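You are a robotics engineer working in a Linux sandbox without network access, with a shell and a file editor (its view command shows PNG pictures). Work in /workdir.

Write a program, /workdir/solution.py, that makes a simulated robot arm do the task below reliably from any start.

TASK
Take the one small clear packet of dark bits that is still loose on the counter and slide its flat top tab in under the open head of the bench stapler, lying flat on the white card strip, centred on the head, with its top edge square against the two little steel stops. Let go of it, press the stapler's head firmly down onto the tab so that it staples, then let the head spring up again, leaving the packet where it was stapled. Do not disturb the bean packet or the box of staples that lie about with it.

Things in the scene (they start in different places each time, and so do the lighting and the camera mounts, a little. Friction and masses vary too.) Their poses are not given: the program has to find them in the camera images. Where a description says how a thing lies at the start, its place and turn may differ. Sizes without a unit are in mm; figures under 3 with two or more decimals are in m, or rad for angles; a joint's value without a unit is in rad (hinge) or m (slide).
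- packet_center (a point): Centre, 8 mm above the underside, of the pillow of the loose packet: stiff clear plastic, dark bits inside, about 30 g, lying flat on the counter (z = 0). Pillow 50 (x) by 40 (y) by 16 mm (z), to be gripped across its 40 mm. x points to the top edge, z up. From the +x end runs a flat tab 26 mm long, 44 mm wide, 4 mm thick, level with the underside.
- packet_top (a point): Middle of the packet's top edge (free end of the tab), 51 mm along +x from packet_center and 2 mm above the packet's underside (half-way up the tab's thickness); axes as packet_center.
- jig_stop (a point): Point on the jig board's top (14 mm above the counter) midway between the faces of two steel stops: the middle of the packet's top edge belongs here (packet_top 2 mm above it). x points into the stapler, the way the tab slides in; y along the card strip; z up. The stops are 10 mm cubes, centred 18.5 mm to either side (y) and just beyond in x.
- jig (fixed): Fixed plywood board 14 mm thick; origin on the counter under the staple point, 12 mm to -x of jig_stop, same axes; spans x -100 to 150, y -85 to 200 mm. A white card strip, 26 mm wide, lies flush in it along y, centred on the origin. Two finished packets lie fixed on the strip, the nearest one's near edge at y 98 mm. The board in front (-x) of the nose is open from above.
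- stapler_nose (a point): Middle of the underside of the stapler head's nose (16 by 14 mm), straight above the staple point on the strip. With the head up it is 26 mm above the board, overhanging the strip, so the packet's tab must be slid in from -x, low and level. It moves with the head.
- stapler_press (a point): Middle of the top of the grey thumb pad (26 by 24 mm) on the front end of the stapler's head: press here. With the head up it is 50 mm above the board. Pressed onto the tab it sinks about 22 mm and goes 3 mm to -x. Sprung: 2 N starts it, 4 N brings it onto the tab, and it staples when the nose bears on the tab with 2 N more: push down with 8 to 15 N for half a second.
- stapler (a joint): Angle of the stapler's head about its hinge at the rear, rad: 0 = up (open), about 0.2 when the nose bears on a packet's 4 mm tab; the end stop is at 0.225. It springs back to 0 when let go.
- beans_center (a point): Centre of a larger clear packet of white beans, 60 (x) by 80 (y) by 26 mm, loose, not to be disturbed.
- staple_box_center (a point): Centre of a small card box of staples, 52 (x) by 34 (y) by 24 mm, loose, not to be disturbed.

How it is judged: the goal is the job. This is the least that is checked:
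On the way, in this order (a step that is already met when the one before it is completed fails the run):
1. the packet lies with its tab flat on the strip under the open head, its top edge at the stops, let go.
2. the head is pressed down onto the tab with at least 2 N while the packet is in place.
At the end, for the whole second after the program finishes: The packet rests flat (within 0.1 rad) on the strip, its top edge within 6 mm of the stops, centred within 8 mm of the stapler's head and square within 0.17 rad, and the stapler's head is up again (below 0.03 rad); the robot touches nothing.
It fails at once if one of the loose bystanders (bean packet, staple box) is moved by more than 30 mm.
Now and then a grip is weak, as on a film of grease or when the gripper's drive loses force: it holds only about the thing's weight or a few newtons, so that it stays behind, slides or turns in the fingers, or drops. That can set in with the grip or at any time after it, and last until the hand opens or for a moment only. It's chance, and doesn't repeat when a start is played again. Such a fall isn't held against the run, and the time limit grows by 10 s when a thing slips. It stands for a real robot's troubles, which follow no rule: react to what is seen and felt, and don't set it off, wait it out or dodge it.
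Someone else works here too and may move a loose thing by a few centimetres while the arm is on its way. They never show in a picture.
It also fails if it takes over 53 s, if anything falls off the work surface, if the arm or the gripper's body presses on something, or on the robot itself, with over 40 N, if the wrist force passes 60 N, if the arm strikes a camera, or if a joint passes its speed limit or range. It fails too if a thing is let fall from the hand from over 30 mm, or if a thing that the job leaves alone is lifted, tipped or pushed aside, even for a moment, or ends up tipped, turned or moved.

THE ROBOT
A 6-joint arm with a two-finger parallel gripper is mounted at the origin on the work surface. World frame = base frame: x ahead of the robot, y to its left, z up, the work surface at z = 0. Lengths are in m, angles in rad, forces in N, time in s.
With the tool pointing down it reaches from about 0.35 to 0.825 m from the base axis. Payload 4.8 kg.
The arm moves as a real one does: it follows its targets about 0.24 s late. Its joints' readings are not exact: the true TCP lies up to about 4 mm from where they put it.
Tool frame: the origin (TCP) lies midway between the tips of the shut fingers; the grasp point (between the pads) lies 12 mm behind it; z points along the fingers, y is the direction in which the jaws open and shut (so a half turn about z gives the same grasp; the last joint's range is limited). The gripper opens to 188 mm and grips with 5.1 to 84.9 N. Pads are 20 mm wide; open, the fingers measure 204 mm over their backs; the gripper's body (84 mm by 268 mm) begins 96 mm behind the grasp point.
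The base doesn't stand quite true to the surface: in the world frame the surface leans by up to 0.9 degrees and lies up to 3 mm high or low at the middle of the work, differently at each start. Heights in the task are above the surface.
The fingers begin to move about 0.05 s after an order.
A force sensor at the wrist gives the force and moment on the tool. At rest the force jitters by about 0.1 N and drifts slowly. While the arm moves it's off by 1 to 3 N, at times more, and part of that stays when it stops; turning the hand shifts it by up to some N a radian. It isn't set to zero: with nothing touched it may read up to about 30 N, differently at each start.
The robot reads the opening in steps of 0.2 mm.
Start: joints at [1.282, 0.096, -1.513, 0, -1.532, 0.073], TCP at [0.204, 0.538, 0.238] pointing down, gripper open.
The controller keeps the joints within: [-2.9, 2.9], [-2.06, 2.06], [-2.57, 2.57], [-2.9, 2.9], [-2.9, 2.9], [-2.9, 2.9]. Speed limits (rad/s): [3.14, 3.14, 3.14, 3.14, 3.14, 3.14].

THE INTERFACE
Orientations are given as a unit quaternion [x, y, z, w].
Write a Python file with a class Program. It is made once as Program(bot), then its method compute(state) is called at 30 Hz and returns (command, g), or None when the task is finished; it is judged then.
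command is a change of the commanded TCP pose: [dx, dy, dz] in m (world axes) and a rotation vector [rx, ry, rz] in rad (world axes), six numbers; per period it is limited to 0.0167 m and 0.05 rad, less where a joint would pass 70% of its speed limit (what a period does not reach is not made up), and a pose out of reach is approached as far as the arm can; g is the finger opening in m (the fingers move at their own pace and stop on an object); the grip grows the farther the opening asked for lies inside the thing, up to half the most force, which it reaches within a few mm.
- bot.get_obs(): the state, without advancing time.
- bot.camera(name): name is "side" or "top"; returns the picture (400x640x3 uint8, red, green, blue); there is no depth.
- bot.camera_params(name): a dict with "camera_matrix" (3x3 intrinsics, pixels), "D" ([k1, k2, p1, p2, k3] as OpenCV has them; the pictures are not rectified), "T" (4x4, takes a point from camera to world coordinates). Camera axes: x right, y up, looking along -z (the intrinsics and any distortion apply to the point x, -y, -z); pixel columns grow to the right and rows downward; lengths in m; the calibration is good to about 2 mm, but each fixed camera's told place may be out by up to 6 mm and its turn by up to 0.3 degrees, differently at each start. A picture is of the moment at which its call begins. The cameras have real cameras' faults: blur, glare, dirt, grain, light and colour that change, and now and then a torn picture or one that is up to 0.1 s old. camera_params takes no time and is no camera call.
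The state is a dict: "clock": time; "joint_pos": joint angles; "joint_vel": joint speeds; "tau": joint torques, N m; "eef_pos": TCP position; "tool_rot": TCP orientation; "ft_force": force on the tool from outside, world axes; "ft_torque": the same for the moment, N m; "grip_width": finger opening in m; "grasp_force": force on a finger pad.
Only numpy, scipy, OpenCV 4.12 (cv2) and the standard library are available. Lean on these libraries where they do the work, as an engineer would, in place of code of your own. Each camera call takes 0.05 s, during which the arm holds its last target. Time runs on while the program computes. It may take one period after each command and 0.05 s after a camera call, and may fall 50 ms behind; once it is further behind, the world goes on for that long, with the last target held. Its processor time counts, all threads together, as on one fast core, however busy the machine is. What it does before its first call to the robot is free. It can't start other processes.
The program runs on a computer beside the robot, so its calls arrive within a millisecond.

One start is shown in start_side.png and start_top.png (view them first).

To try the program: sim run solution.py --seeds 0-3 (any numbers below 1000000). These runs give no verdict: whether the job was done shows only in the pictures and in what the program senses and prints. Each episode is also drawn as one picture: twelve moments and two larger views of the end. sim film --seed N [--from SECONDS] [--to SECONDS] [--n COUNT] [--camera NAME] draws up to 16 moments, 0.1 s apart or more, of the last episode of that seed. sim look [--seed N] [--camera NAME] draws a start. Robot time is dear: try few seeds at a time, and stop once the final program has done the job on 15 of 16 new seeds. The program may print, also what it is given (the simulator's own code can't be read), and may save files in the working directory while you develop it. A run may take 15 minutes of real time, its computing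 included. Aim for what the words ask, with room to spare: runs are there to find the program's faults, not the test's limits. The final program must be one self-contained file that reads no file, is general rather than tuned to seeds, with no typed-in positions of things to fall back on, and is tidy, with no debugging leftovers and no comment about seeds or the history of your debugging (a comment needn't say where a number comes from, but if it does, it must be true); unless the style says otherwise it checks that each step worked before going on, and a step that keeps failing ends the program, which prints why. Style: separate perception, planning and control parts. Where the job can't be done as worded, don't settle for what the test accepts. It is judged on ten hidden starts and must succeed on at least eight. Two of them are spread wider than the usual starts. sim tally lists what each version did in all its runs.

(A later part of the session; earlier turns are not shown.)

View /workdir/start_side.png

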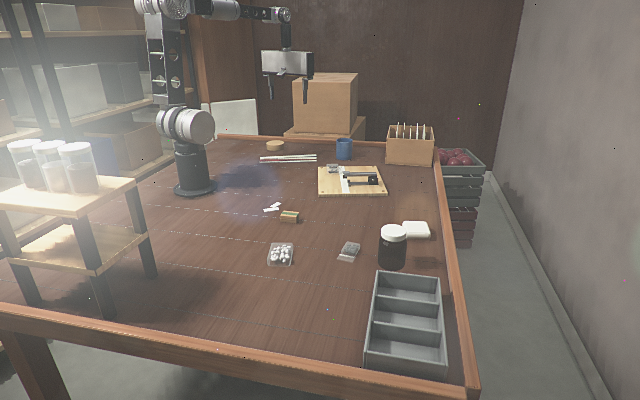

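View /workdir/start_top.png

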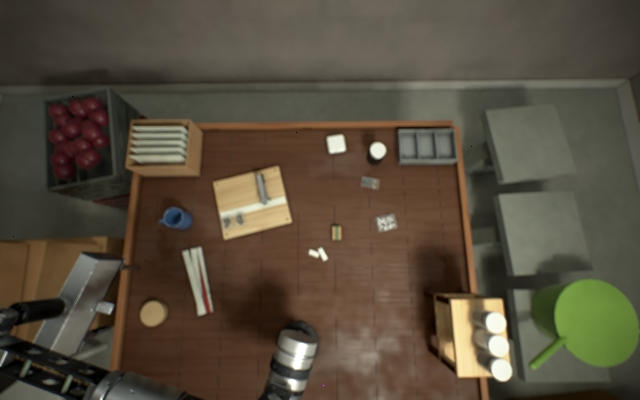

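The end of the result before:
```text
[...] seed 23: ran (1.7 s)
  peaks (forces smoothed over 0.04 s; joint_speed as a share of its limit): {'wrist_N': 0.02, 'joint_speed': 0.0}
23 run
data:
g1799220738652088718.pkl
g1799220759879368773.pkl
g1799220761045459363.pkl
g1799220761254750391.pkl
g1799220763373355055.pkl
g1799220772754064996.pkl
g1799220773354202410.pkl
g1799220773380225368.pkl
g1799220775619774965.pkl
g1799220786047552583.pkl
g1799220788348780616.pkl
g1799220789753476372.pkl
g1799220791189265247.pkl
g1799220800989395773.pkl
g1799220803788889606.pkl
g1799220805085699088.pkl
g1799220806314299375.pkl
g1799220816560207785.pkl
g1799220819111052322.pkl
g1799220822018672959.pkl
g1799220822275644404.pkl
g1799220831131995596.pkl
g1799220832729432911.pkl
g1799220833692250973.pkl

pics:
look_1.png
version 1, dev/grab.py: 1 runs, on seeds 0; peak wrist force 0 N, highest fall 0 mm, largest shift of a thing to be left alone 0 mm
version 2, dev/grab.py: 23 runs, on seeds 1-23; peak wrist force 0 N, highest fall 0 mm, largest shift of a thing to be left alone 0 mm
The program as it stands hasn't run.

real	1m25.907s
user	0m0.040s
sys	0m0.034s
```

```bash
cd /workdir; cat > dev/common.py <<'E'
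import numpy as np, cv2, pickle, glob
def load(): return [pickle.load(open(f,'rb')) for f in sorted(glob.glob('/workdir/data/g*.pkl'))]
def proj(p,X):
    T=p['T'];X=np.asarray(X,float);c=(X-T[:3,3])@T[:3,:3]
    x=c[...,0]/-c[...,2];y=-c[...,1]/-c[...,2]
    k1,k2,p1,p2,k3=p['D'];r=x*x+y*y;f=1+r*(k1+r*(k2+r*k3))
    xd=x*f+2*p1*x*y+p2*(r+2*x*x);yd=y*f+p1*(r+2*y*y)+2*p2*x*y
    K=p['camera_matrix'];return np.stack([K[0,0]*xd+K[0,2],K[1,1]*yd+K[1,2]],-1)
def ortho(im,p,x0,x1,y0,y1,res,z=0):
    X,Y=np.meshgrid(np.arange(x1,x0,-res),np.arange(y1,y0,-res),indexing='ij')
    uv=proj(p,np.stack([X,Y,0*X+z],-1)).astype(np.float32)
    return cv2.remap(im,uv[...,0],uv[...,1],cv2.INTER_CUBIC)
def tile(ims,n):
    while len(ims)%n: ims.append(0*ims[0])
    return np.vstack([np.hstack(ims[i:i+n]) for i in range(0,len(ims),n)])
def save(f,im): cv2.imwrite(f,np.clip(im,0,255).astype(np.uint8)[...,::-1] if im.ndim==3 else np.clip(im,0,255).astype(np.uint8))
E
cat > dev/v1.py <<'E'
from common import *
D=load()
for n in('top','side'):
  for h in(0,1):
    ims=[]
    for i,d in list(enumerate(D))[h*12:h*12+12]:
        o=ortho(np.median(d[n],0).astype(np.uint8),d[n+'_p'],0.2,0.9,-0.6,0.55,0.002)
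        cv2.putText(o,str(i),(5,20),0,0.7,(255,255,0),2);ims.append(o)
    save(f'/tmp/{n}{h}.png',tile(ims,3))
E
cd dev; python3 v1.py
```

View /tmp/top0.png

View /tmp/top1.png

View /tmp/side0.png

View /tmp/side1.png

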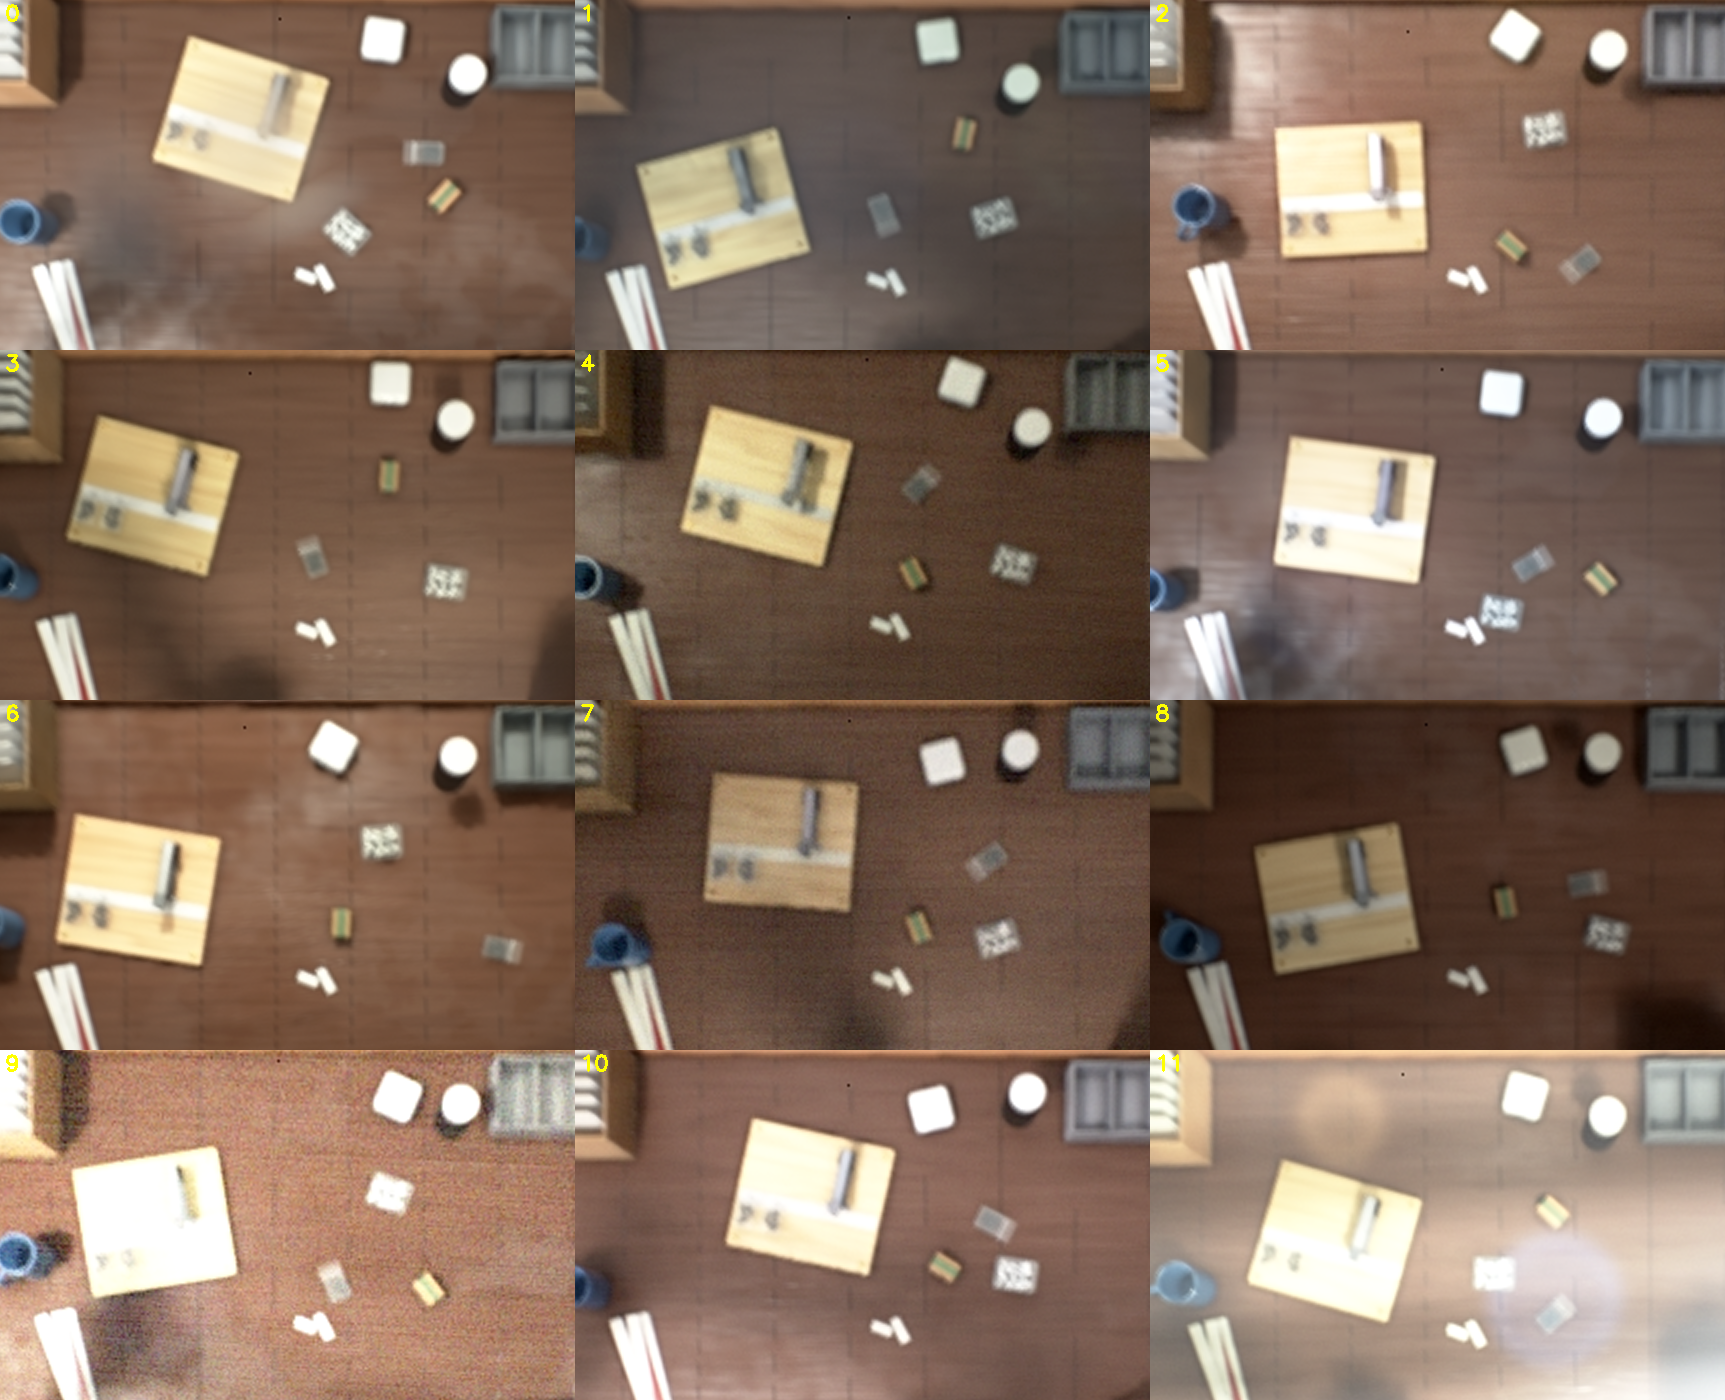

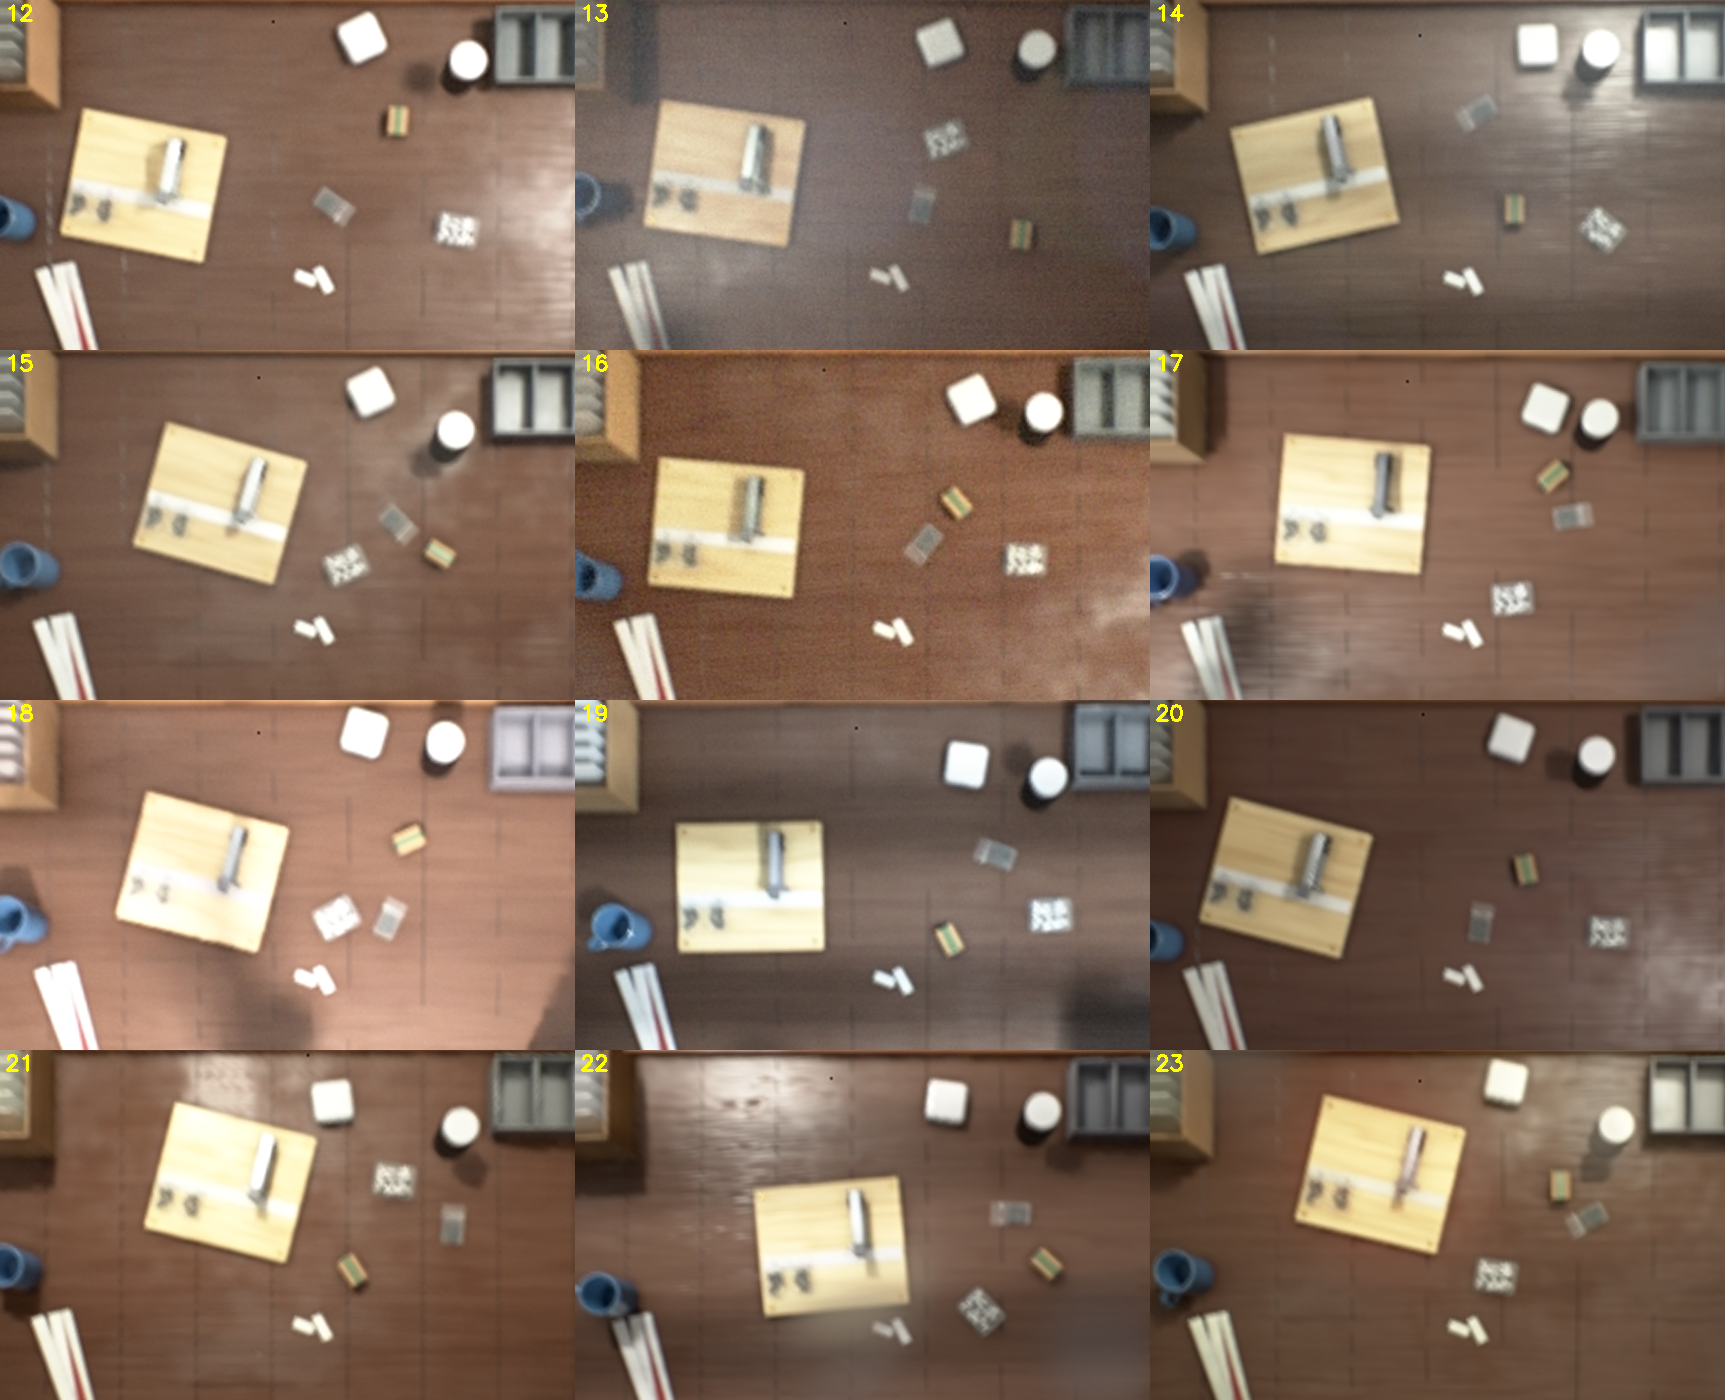

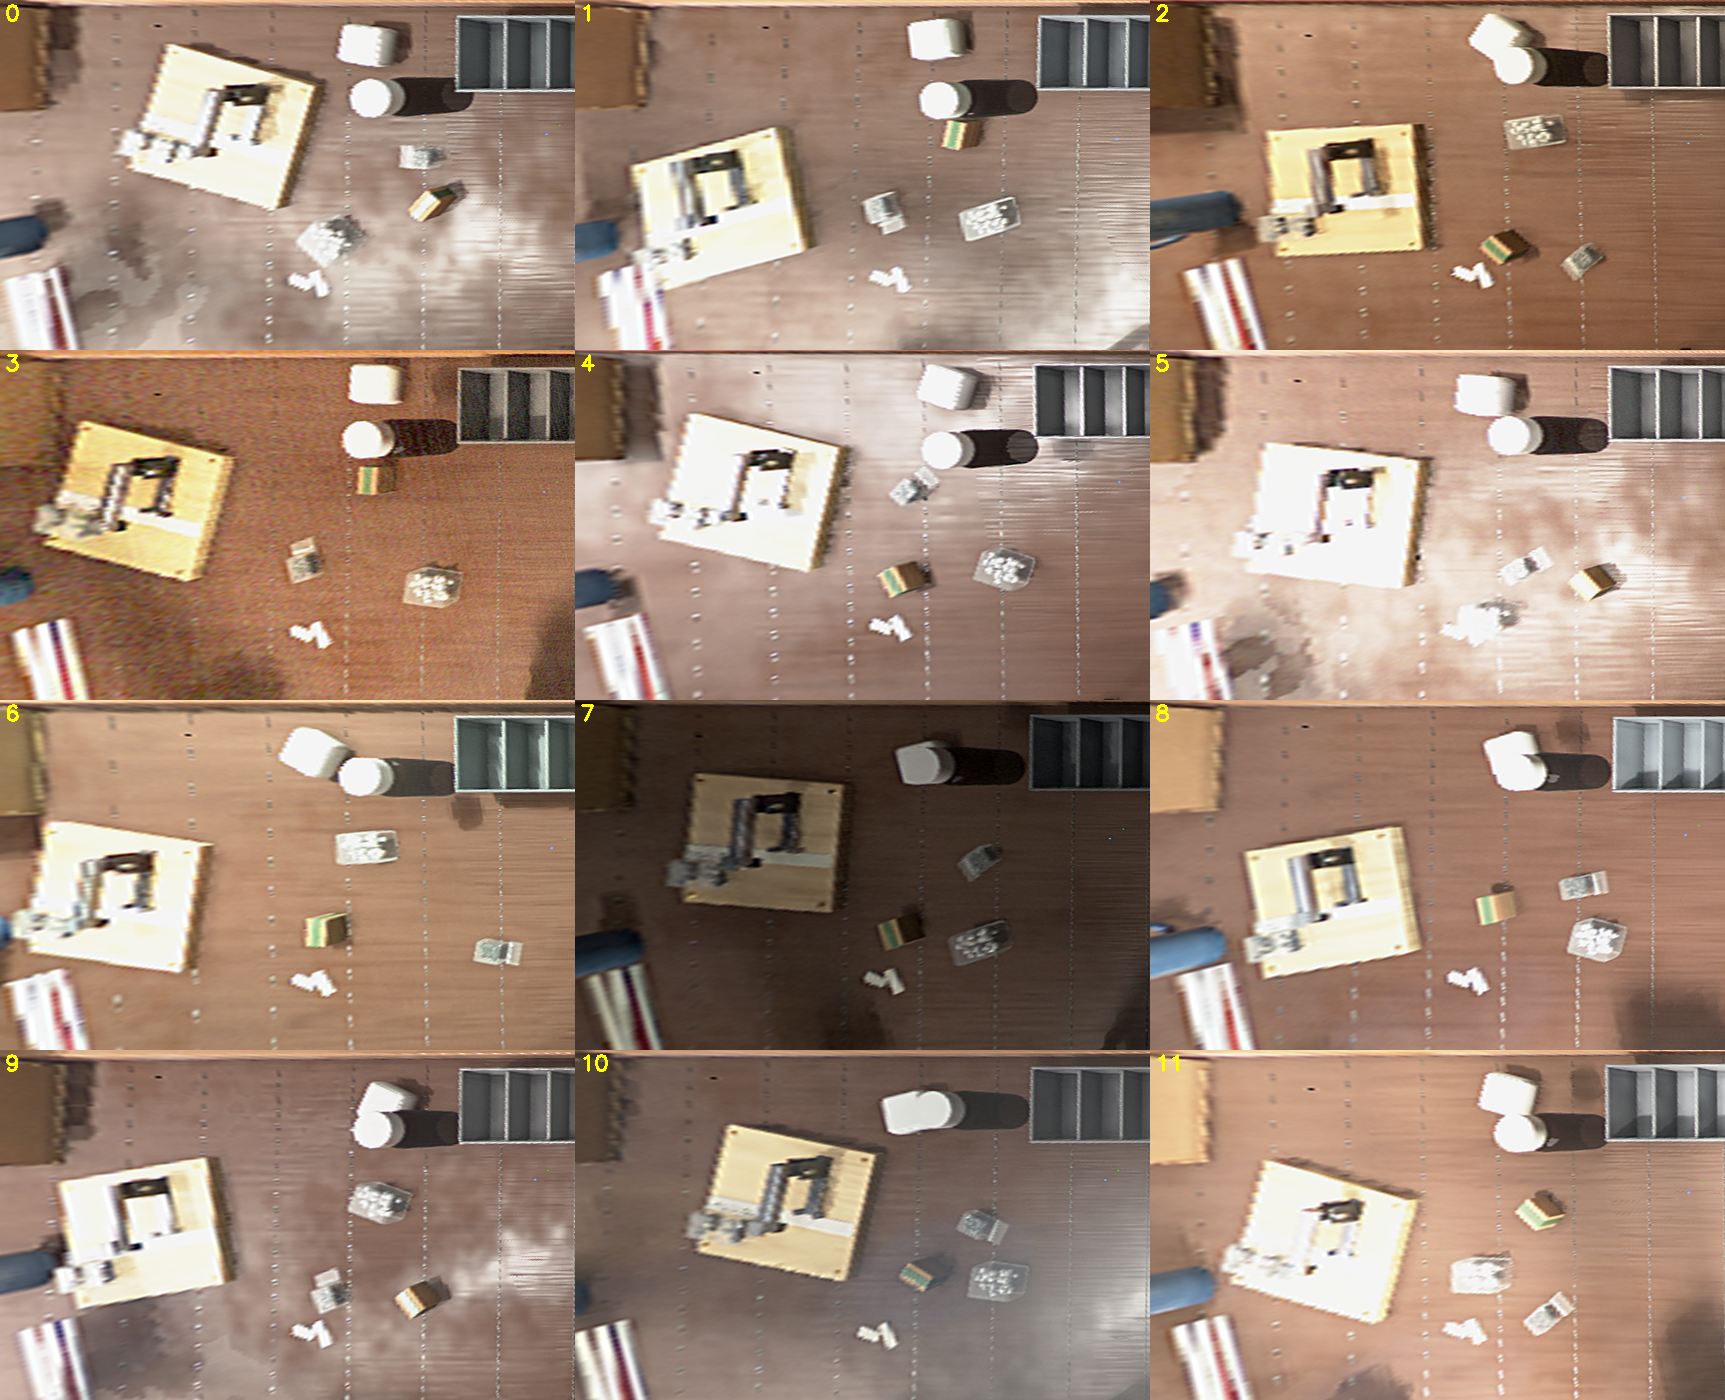

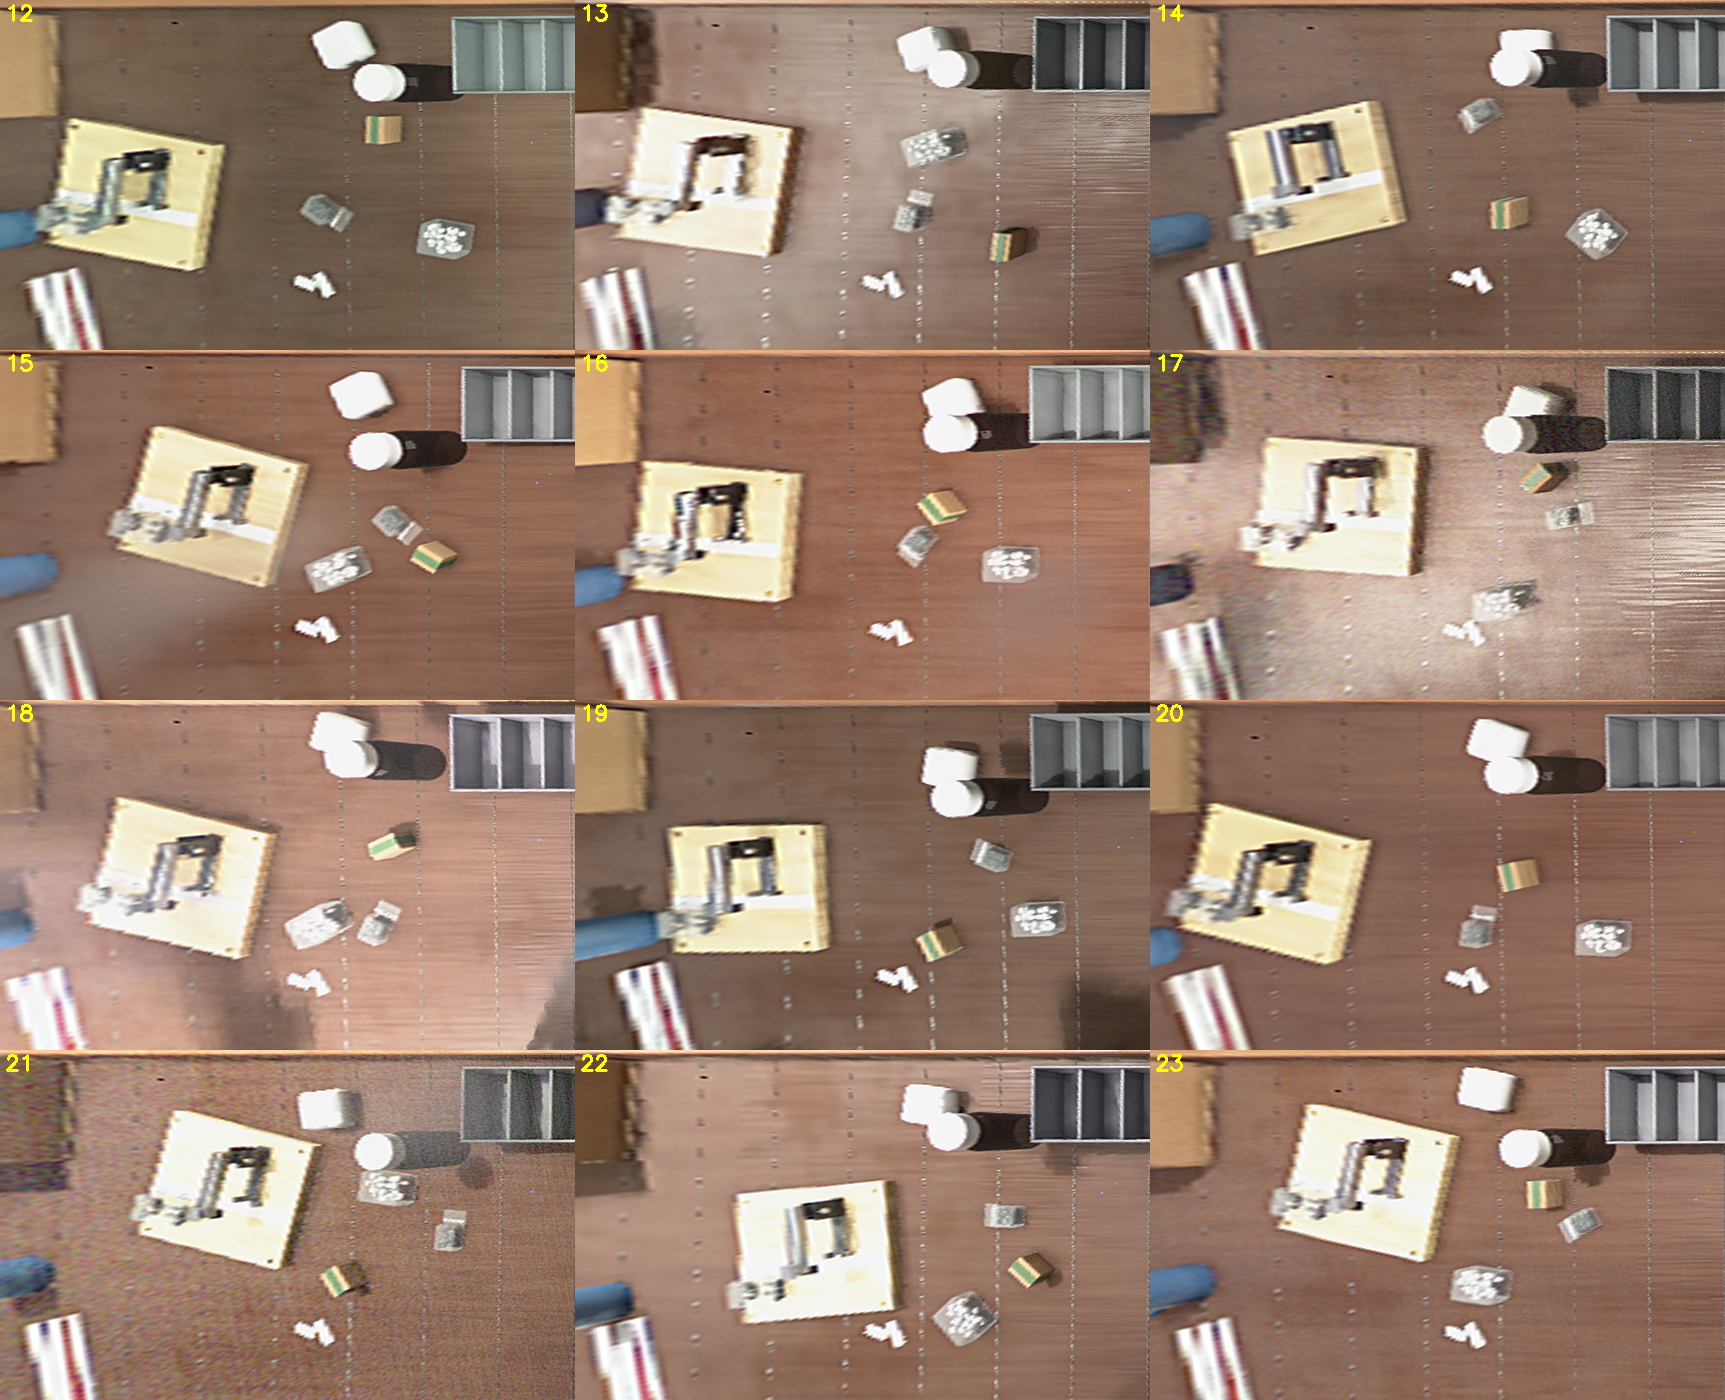

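```bash
cd /workdir/dev; cat > v2.py <<'E'
from common import *
D=load()
px=[(424,153),(884,214),(1581,263),(313,557),(921,484),(1533,564),(502,949),(987,861),(1587,883),(335,1282),(995,1223),(1555,1314),
(334,206),(922,205),(1476,112),(397,524),(924,544),(1573,516),(390,918),(995,854),(1481,923),(453,1225),(1011,1213),(1587,1219)]
P=np.array([(0.9-(v%350)*.002,0.55-(u%575)*.002) for u,v in px]);np.save('rough.npy',P)
for n in('top','side'):
    ims=[]
    for i,d in enumerate(D):
        u,v=proj(d[n+'_p'],[*P[i],0.005]).round().astype(int)
        r=18 if n=='top' else 24
        o=np.mean(d[n],0)[v-r:v+r,u-r:u+r].astype(np.uint8)
        o=cv2.resize(o,(288,288),interpolation=cv2.INTER_CUBIC)
        cv2.putText(o,str(i),(5,20),0,0.7,(255,255,0),2);ims.append(o)
    save(f'/tmp/{n}z.png',tile(ims,6))
for d in D[:8]: print(d['top_p']['T'][:3,3],d['side_p']['T'][:3,3],[np.round(im.mean(),1) for im in d['top']],[np.round(im.mean(),1) for im in d['side']])
E
python3 v2.py
```

View /tmp/topz.png

View /tmp/sidez.png

```text
[ 0.29748889 -0.12415777  1.18903491] [ 0.74343006 -1.13455729  0.5340534 ] [np.float64(106.3), np.float64(107.0), np.float64(106.8), np.float64(106.8), np.float64(106.4)] [np.float64(115.4), np.float64(107.6), np.float64(107.6), np.float64(127.2), np.float64(107.6)]
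[ 0.29469582 -0.10266373  1.21023335] [ 0.74973502 -1.11527806  0.55230841] [np.float64(77.0), np.float64(75.1), np.float64(75.1), np.float64(75.0)] [np.float64(124.6), np.float64(133.0), np.float64(137.0), np.float64(152.2)]
[ 0.28610823 -0.1087288   1.20797869] [ 0.71482157 -1.10853224  0.53698379] [np.float64(95.1), np.float64(96.0), np.float64(94.8), np.float64(96.0)] [np.float64(103.4), np.float64(103.3), np.float64(94.6), np.float64(103.3)]
[ 0.29143026 -0.11354865  1.21593334] [ 0.76353726 -1.14136242  0.57256425] [np.float64(81.5), np.float64(82.1), np.float64(82.4), np.float64(83.3)] [np.float64(98.6), np.float64(103.3), np.float64(86.5), np.float64(99.7)]
[ 0.28790566 -0.09931808  1.2117096 ] [ 0.73763134 -1.11774119  0.56565865] [np.float64(63.5), np.float64(63.1), np.float64(62.9), np.float64(62.9)] [np.float64(99.0), np.float64(103.5), np.float64(103.6), np.float64(103.6)]
[ 0.28996052 -0.10725775  1.19781057] [ 0.72603884 -1.12616682  0.54583742] [np.float64(99.1), np.float64(99.1), np.float64(97.4), np.float64(99.1)] [np.float64(162.5), np.float64(146.9), np.float64(150.3), np.float64(145.7)]
[ 0.26809963 -0.12759607  1.19098341] [ 0.7209477  -1.1410936   0.55071468] [np.float64(91.5), np.float64(91.2), np.float64(91.5), np.float64(91.5)] [np.float64(131.9), np.float64(131.1), np.float64(131.2), np.float64(131.9)]
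[ 0.32965964 -0.12095232  1.20540954] [ 0.74935367 -1.13094191  0.55058506] [np.float64(75.6), np.float64(75.1), np.float64(75.3), np.float64(75.5)] [np.float64(57.7), np.float64(58.5), np.float64(56.7), np.float64(58.2)]
```

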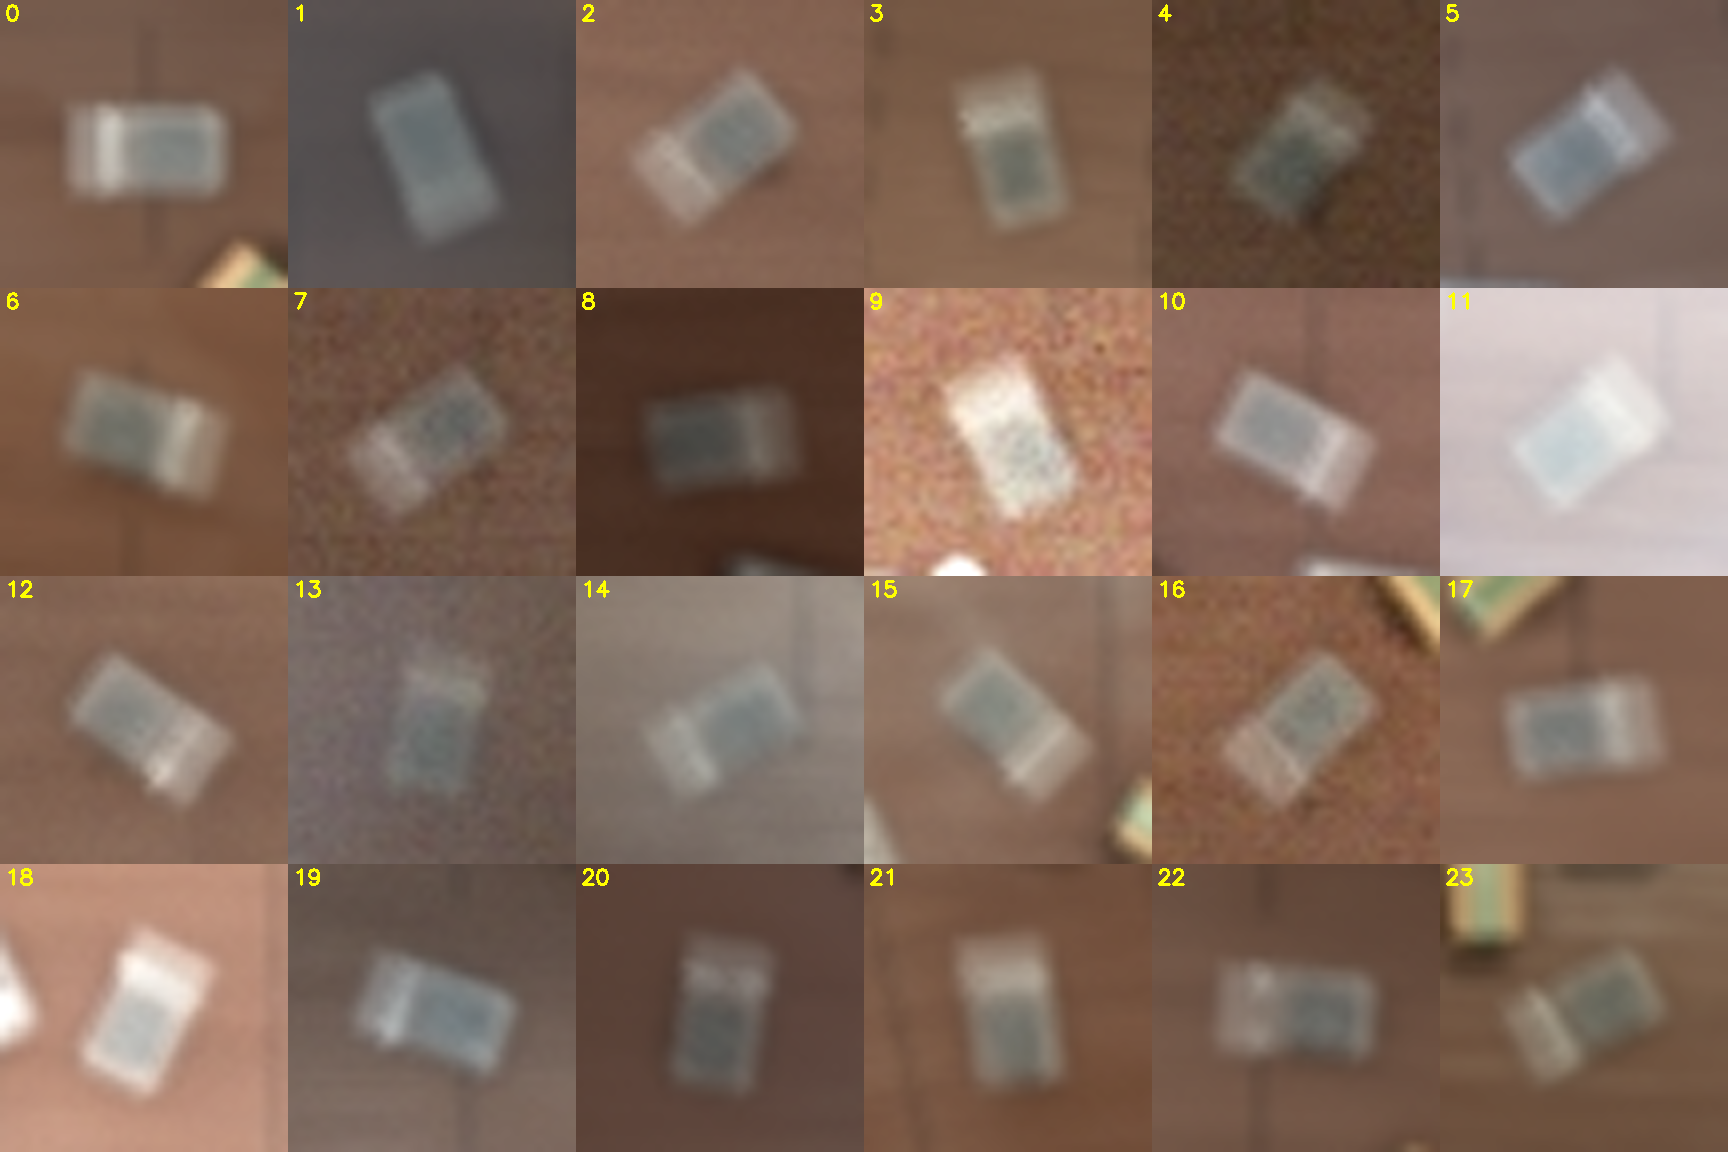

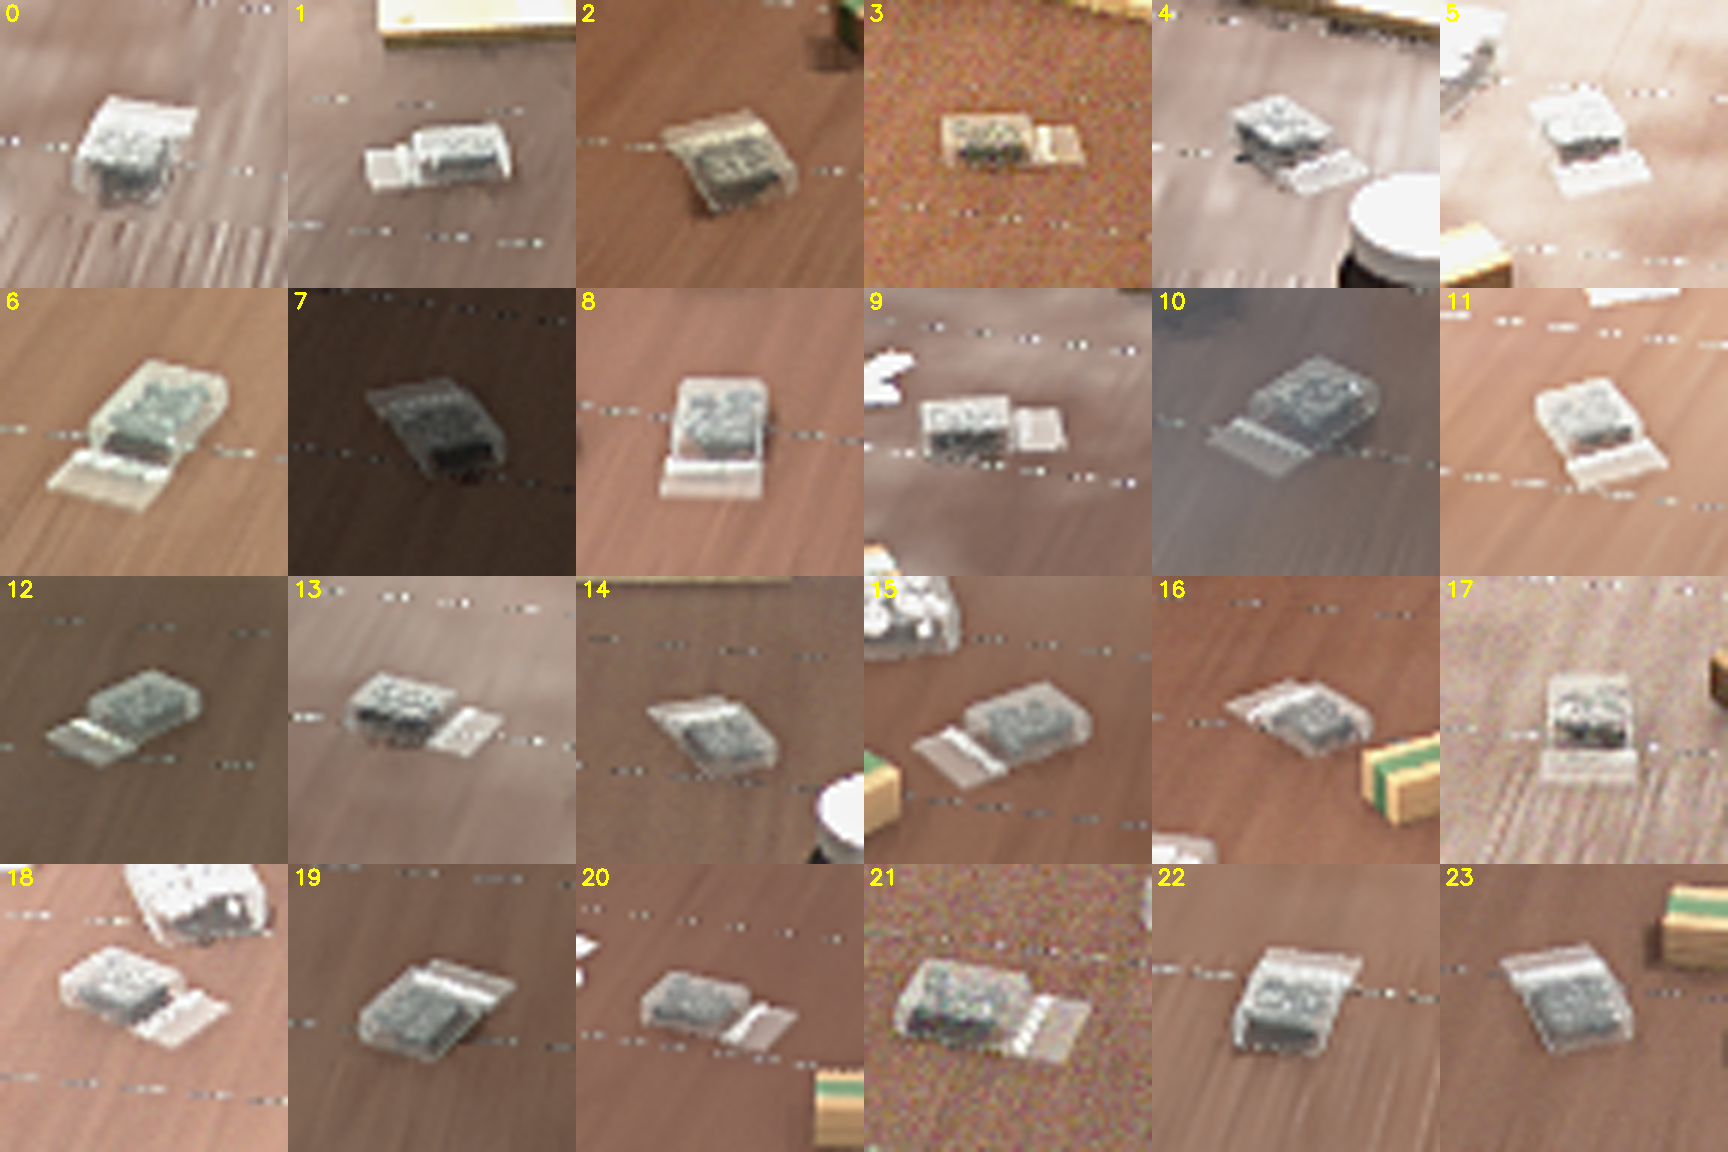

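```bash
cd /workdir/dev; cat > fit1.py <<'E'
from common import *
from scipy.special import ndtr
from scipy.optimize import least_squares
D=load();P=np.load('rough.npy')
yaw0=np.radians([90,200,125,15,-40,-60,-105,125,-85,25,-120,-55,-125,-10,115,-135,135,-80,-25,70,-5,5,90,120])
def rays(p,uv):
    n=cv2.undistortPoints(uv.reshape(-1,1,2).astype(float),p['camera_matrix'],p['D']).reshape(-1,2)
    d=np.c_[n[:,0],-n[:,1],-np.ones(len(n))]@p['T'][:3,:3].T
    s=d[:,:2]/d[:,2:];return p['T'][:2,3]-s*p['T'][2,3],s
class Pa:
    def __init__(s,d,n,xy):
        p=d[n+'_p'];u,v=proj(p,[*xy,.006]).round().astype(int);r=13 if n=='top' else 21
        U,V=np.meshgrid(np.arange(u-r,u+r+1),np.arange(v-r,v+r+1));s.sh=U.shape
        s.g,s.s=rays(p,np.stack([U,V],-1));s.I=np.mean(d[n],0)[V,U].reshape(-1,3)
        g=s.g.reshape(*s.sh,2);s.J=np.stack([g[r,r+1]-g[r,r],g[r+1,r]-g[r,r]],1);s.B=np.c_[np.ones(U.size),(U-u).ravel()/r,(V-v).ravel()/r];s.n=n
    def rect(s,q,x0,x1,w,z,sig):
        c,sn=np.cos(q[2]),np.sin(q[2]);R=np.array([[c,sn],[-sn,c]])
        l=((s.g+s.s*z*1e-3-q[:2])@R.T)*1e3;sg=np.linalg.norm(R@s.J,axis=1)*1e3*sig
        return (ndtr((l[:,0]-x0)/sg[0])-ndtr((l[:,0]-x1)/sg[0]))*(ndtr((l[:,1]+w)/sg[1])-ndtr((l[:,1]-w)/sg[1]))
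    def lay(s,q,G):
        sig=G[7] if s.n=='top' else G[8]
        r=lambda *a:s.rect(q,*a,sig)
        pt=r(-25,25,20,16);ph=np.max([pt,r(-25,25,20,8),r(-25,25,20,0)],0)
        bt=r(G[0],G[1],G[2],G[3]);bh=np.max([bt,r(G[0],G[1],G[2],(G[3]+G[4])/2),r(G[0],G[1],G[2],G[4])],0)
        L=[ph,bh,r(25,51,22,3),r(G[5]-G[6],G[5]+G[6],22,4)]
        if s.n=='side':L+=[pt,bt]
        return np.stack(L,1)
    def res(s,q,G,full=False):
        w=s.w;A=np.c_[s.B,s.lay(q,G)];c=np.linalg.lstsq(A*w,s.I*w,rcond=None)[0];r=(s.I-A@c)*w
        if full:return c,A@c,r
        return r.ravel()/s.nrm
G=np.array([-18,18,14,12,2,33,2.5,.9,.5])
S=[]
for i,d in enumerate(D):
    for n in('top','side'):
        p=Pa(d,n,P[i]);q=np.r_[P[i]-.013*np.array([np.cos(yaw0[i]),np.sin(yaw0[i])]),yaw0[i]]
        p.w=np.ones((len(p.I),1));p.nrm=1
        for k in range(2):
            p.w=(np.max([p.rect(q,-37,63,34,z,.5) for z in(0,16)],0)>.5)[:,None]*1.
            q=least_squares(p.res,q,args=(G,),x_scale=[.002,.002,.05]).x
        r0=(p.I-p.B@np.linalg.lstsq(p.B*p.w,p.I*p.w,rcond=None)[0])*p.w;p.nrm=np.linalg.norm(r0)
        p.q=q;S.append(p)
for it in range(3):
    G=least_squares(lambda G:np.concatenate([p.res(p.q,G) for p in S]),G,max_nfev=6).x;print(G.round(2))
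    for p in S:p.q=least_squares(p.res,p.q,args=(G,),x_scale=[.002,.002,.05]).x
C={'top':[],'side':[]};ims=[]
for i,p in enumerate(S):
    c,m,r=p.res(p.q,G,True);p.r2=1-(r**2).sum()/p.nrm**2;C[p.n].append(c[3:]/np.linalg.norm(c[3:]))
    ims+=[cv2.resize(x.reshape(*p.sh,3),(140,140),interpolation=cv2.INTER_NEAREST) for x in(p.I,m)]
    if i%2:print(i//2,S[i-1].q.round(3),((p.q-S[i-1].q)*[1e3,1e3,57.3]).round(1),round(S[i-1].r2,2),round(p.r2,2))
for n in C:print(n,np.mean(C[n],0).round(2),np.std(C[n],0).round(2),sep='\n')
save('/tmp/f.png',tile(ims,12));np.save('truth.npy',[p.q for p in S[::2]])
E
OMP_NUM_THREADS=1 python3 fit1.py
```

View /tmp/f.png

```text
[-17.23  18.57  14.28  12.49   1.09  31.77   2.83   0.93   0.43]
[-17.62  18.68  14.42  12.56   0.75  31.25   2.84   0.94   0.42]
[-17.89  18.67  14.48  12.51   0.52  30.99   2.86   0.94   0.41]
0 [ 0.593 -0.308  1.508] [-4.9  1.5  1.7] 0.97 0.8
1 [ 0.481 -0.062  3.496] [  9.  -18.   -3.6] 0.98 0.82
2 [ 0.38  -0.318  2.257] [  7.  -10.9  -2. ] 0.92 0.8
3 [ 0.474 -0.079  0.358] [-1.8  2.9  0.2] 0.97 0.8
4 [ 0.624 -0.132 -0.826] [-5.2  0.4  2.6] 0.91 0.67
5 [ 0.466 -0.204 -1.03 ] [-0.6 -1.1  0.4] 0.97 0.83
6 [ 0.405 -0.44  -1.775] [-1.3 -3.8 -0.3] 0.95 0.75
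7 [ 0.583 -0.282  2.189] [ 0.5  6.5 -2.7] 0.93 0.74
8 [ 0.53  -0.312 -1.412] [ 0.2 -5.2  0.3] 0.97 0.84
9 [ 0.425 -0.123  0.383] [-13.3  -1.4   0.6] 0.94 0.81
10 [ 0.557 -0.278 -2.045] [-2.4 12.1 -0.3] 0.97 0.77
11 [ 0.363 -0.251 -0.826] [ 6.5  0.8 -0.8] 0.93 0.79
12 [ 0.495 -0.107 -2.213] [-9.  -0.8 -1.5] 0.94 0.83
13 [ 0.48  -0.141 -0.256] [-10.5   3.9   1.7] 0.91 0.83
14 [ 0.678 -0.113  2.092] [ 4.6 -8.   7.9] 0.87 0.84
15 [ 0.56  -0.236 -2.374] [2.  0.9 8.5] 0.93 0.58
16 [ 0.52  -0.154  2.447] [-0.4  2.6 -1.1] 0.92 0.76
17 [ 0.565 -0.281 -1.404] [ 3.9 -8.2 -0.6] 0.96 0.7
18 [ 0.452 -0.223 -0.427] [-4.8  7.1  2.4] 0.97 0.83
19 [ 0.587 -0.3    1.244] [-1.1  1.6 -2.6] 0.94 0.83
20 [ 0.442 -0.11  -0.138] [-3.9 -9.   2.2] 0.96 0.8
21 [ 0.539 -0.353 -0.08 ] [-8.6 -7.1  0.7] 0.95 0.79
22 [ 0.574 -0.332  1.561] [-2.5  6.4 -1.1] 0.9 0.79
23 [ 0.567 -0.332  2.082] [-8.3  7.3 -1.3] 0.9 0.85
top
[[ 0.21  0.36  0.4 ]
 [-0.19 -0.13 -0.1 ]
 [ 0.28  0.36  0.38]
 [ 0.2   0.29  0.3 ]]
[[0.04 0.04 0.05]
 [0.04 0.04 0.04]
 [0.03 0.03 0.04]
 [0.09 0.09 0.09]]
side
[[ 0.01  0.1   0.14]
 [-0.24 -0.19 -0.17]
 [ 0.22  0.31  0.33]
 [ 0.17  0.2   0.2 ]
 [ 0.2   0.22  0.22]
 [ 0.15  0.16  0.16]]
[[0.07 0.09 0.1 ]
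 [0.12 0.13 0.14]
 [0.06 0.07 0.08]
 [0.18 0.2  0.2 ]
 [0.1  0.12 0.12]
 [0.12 0.12 0.12]]
```

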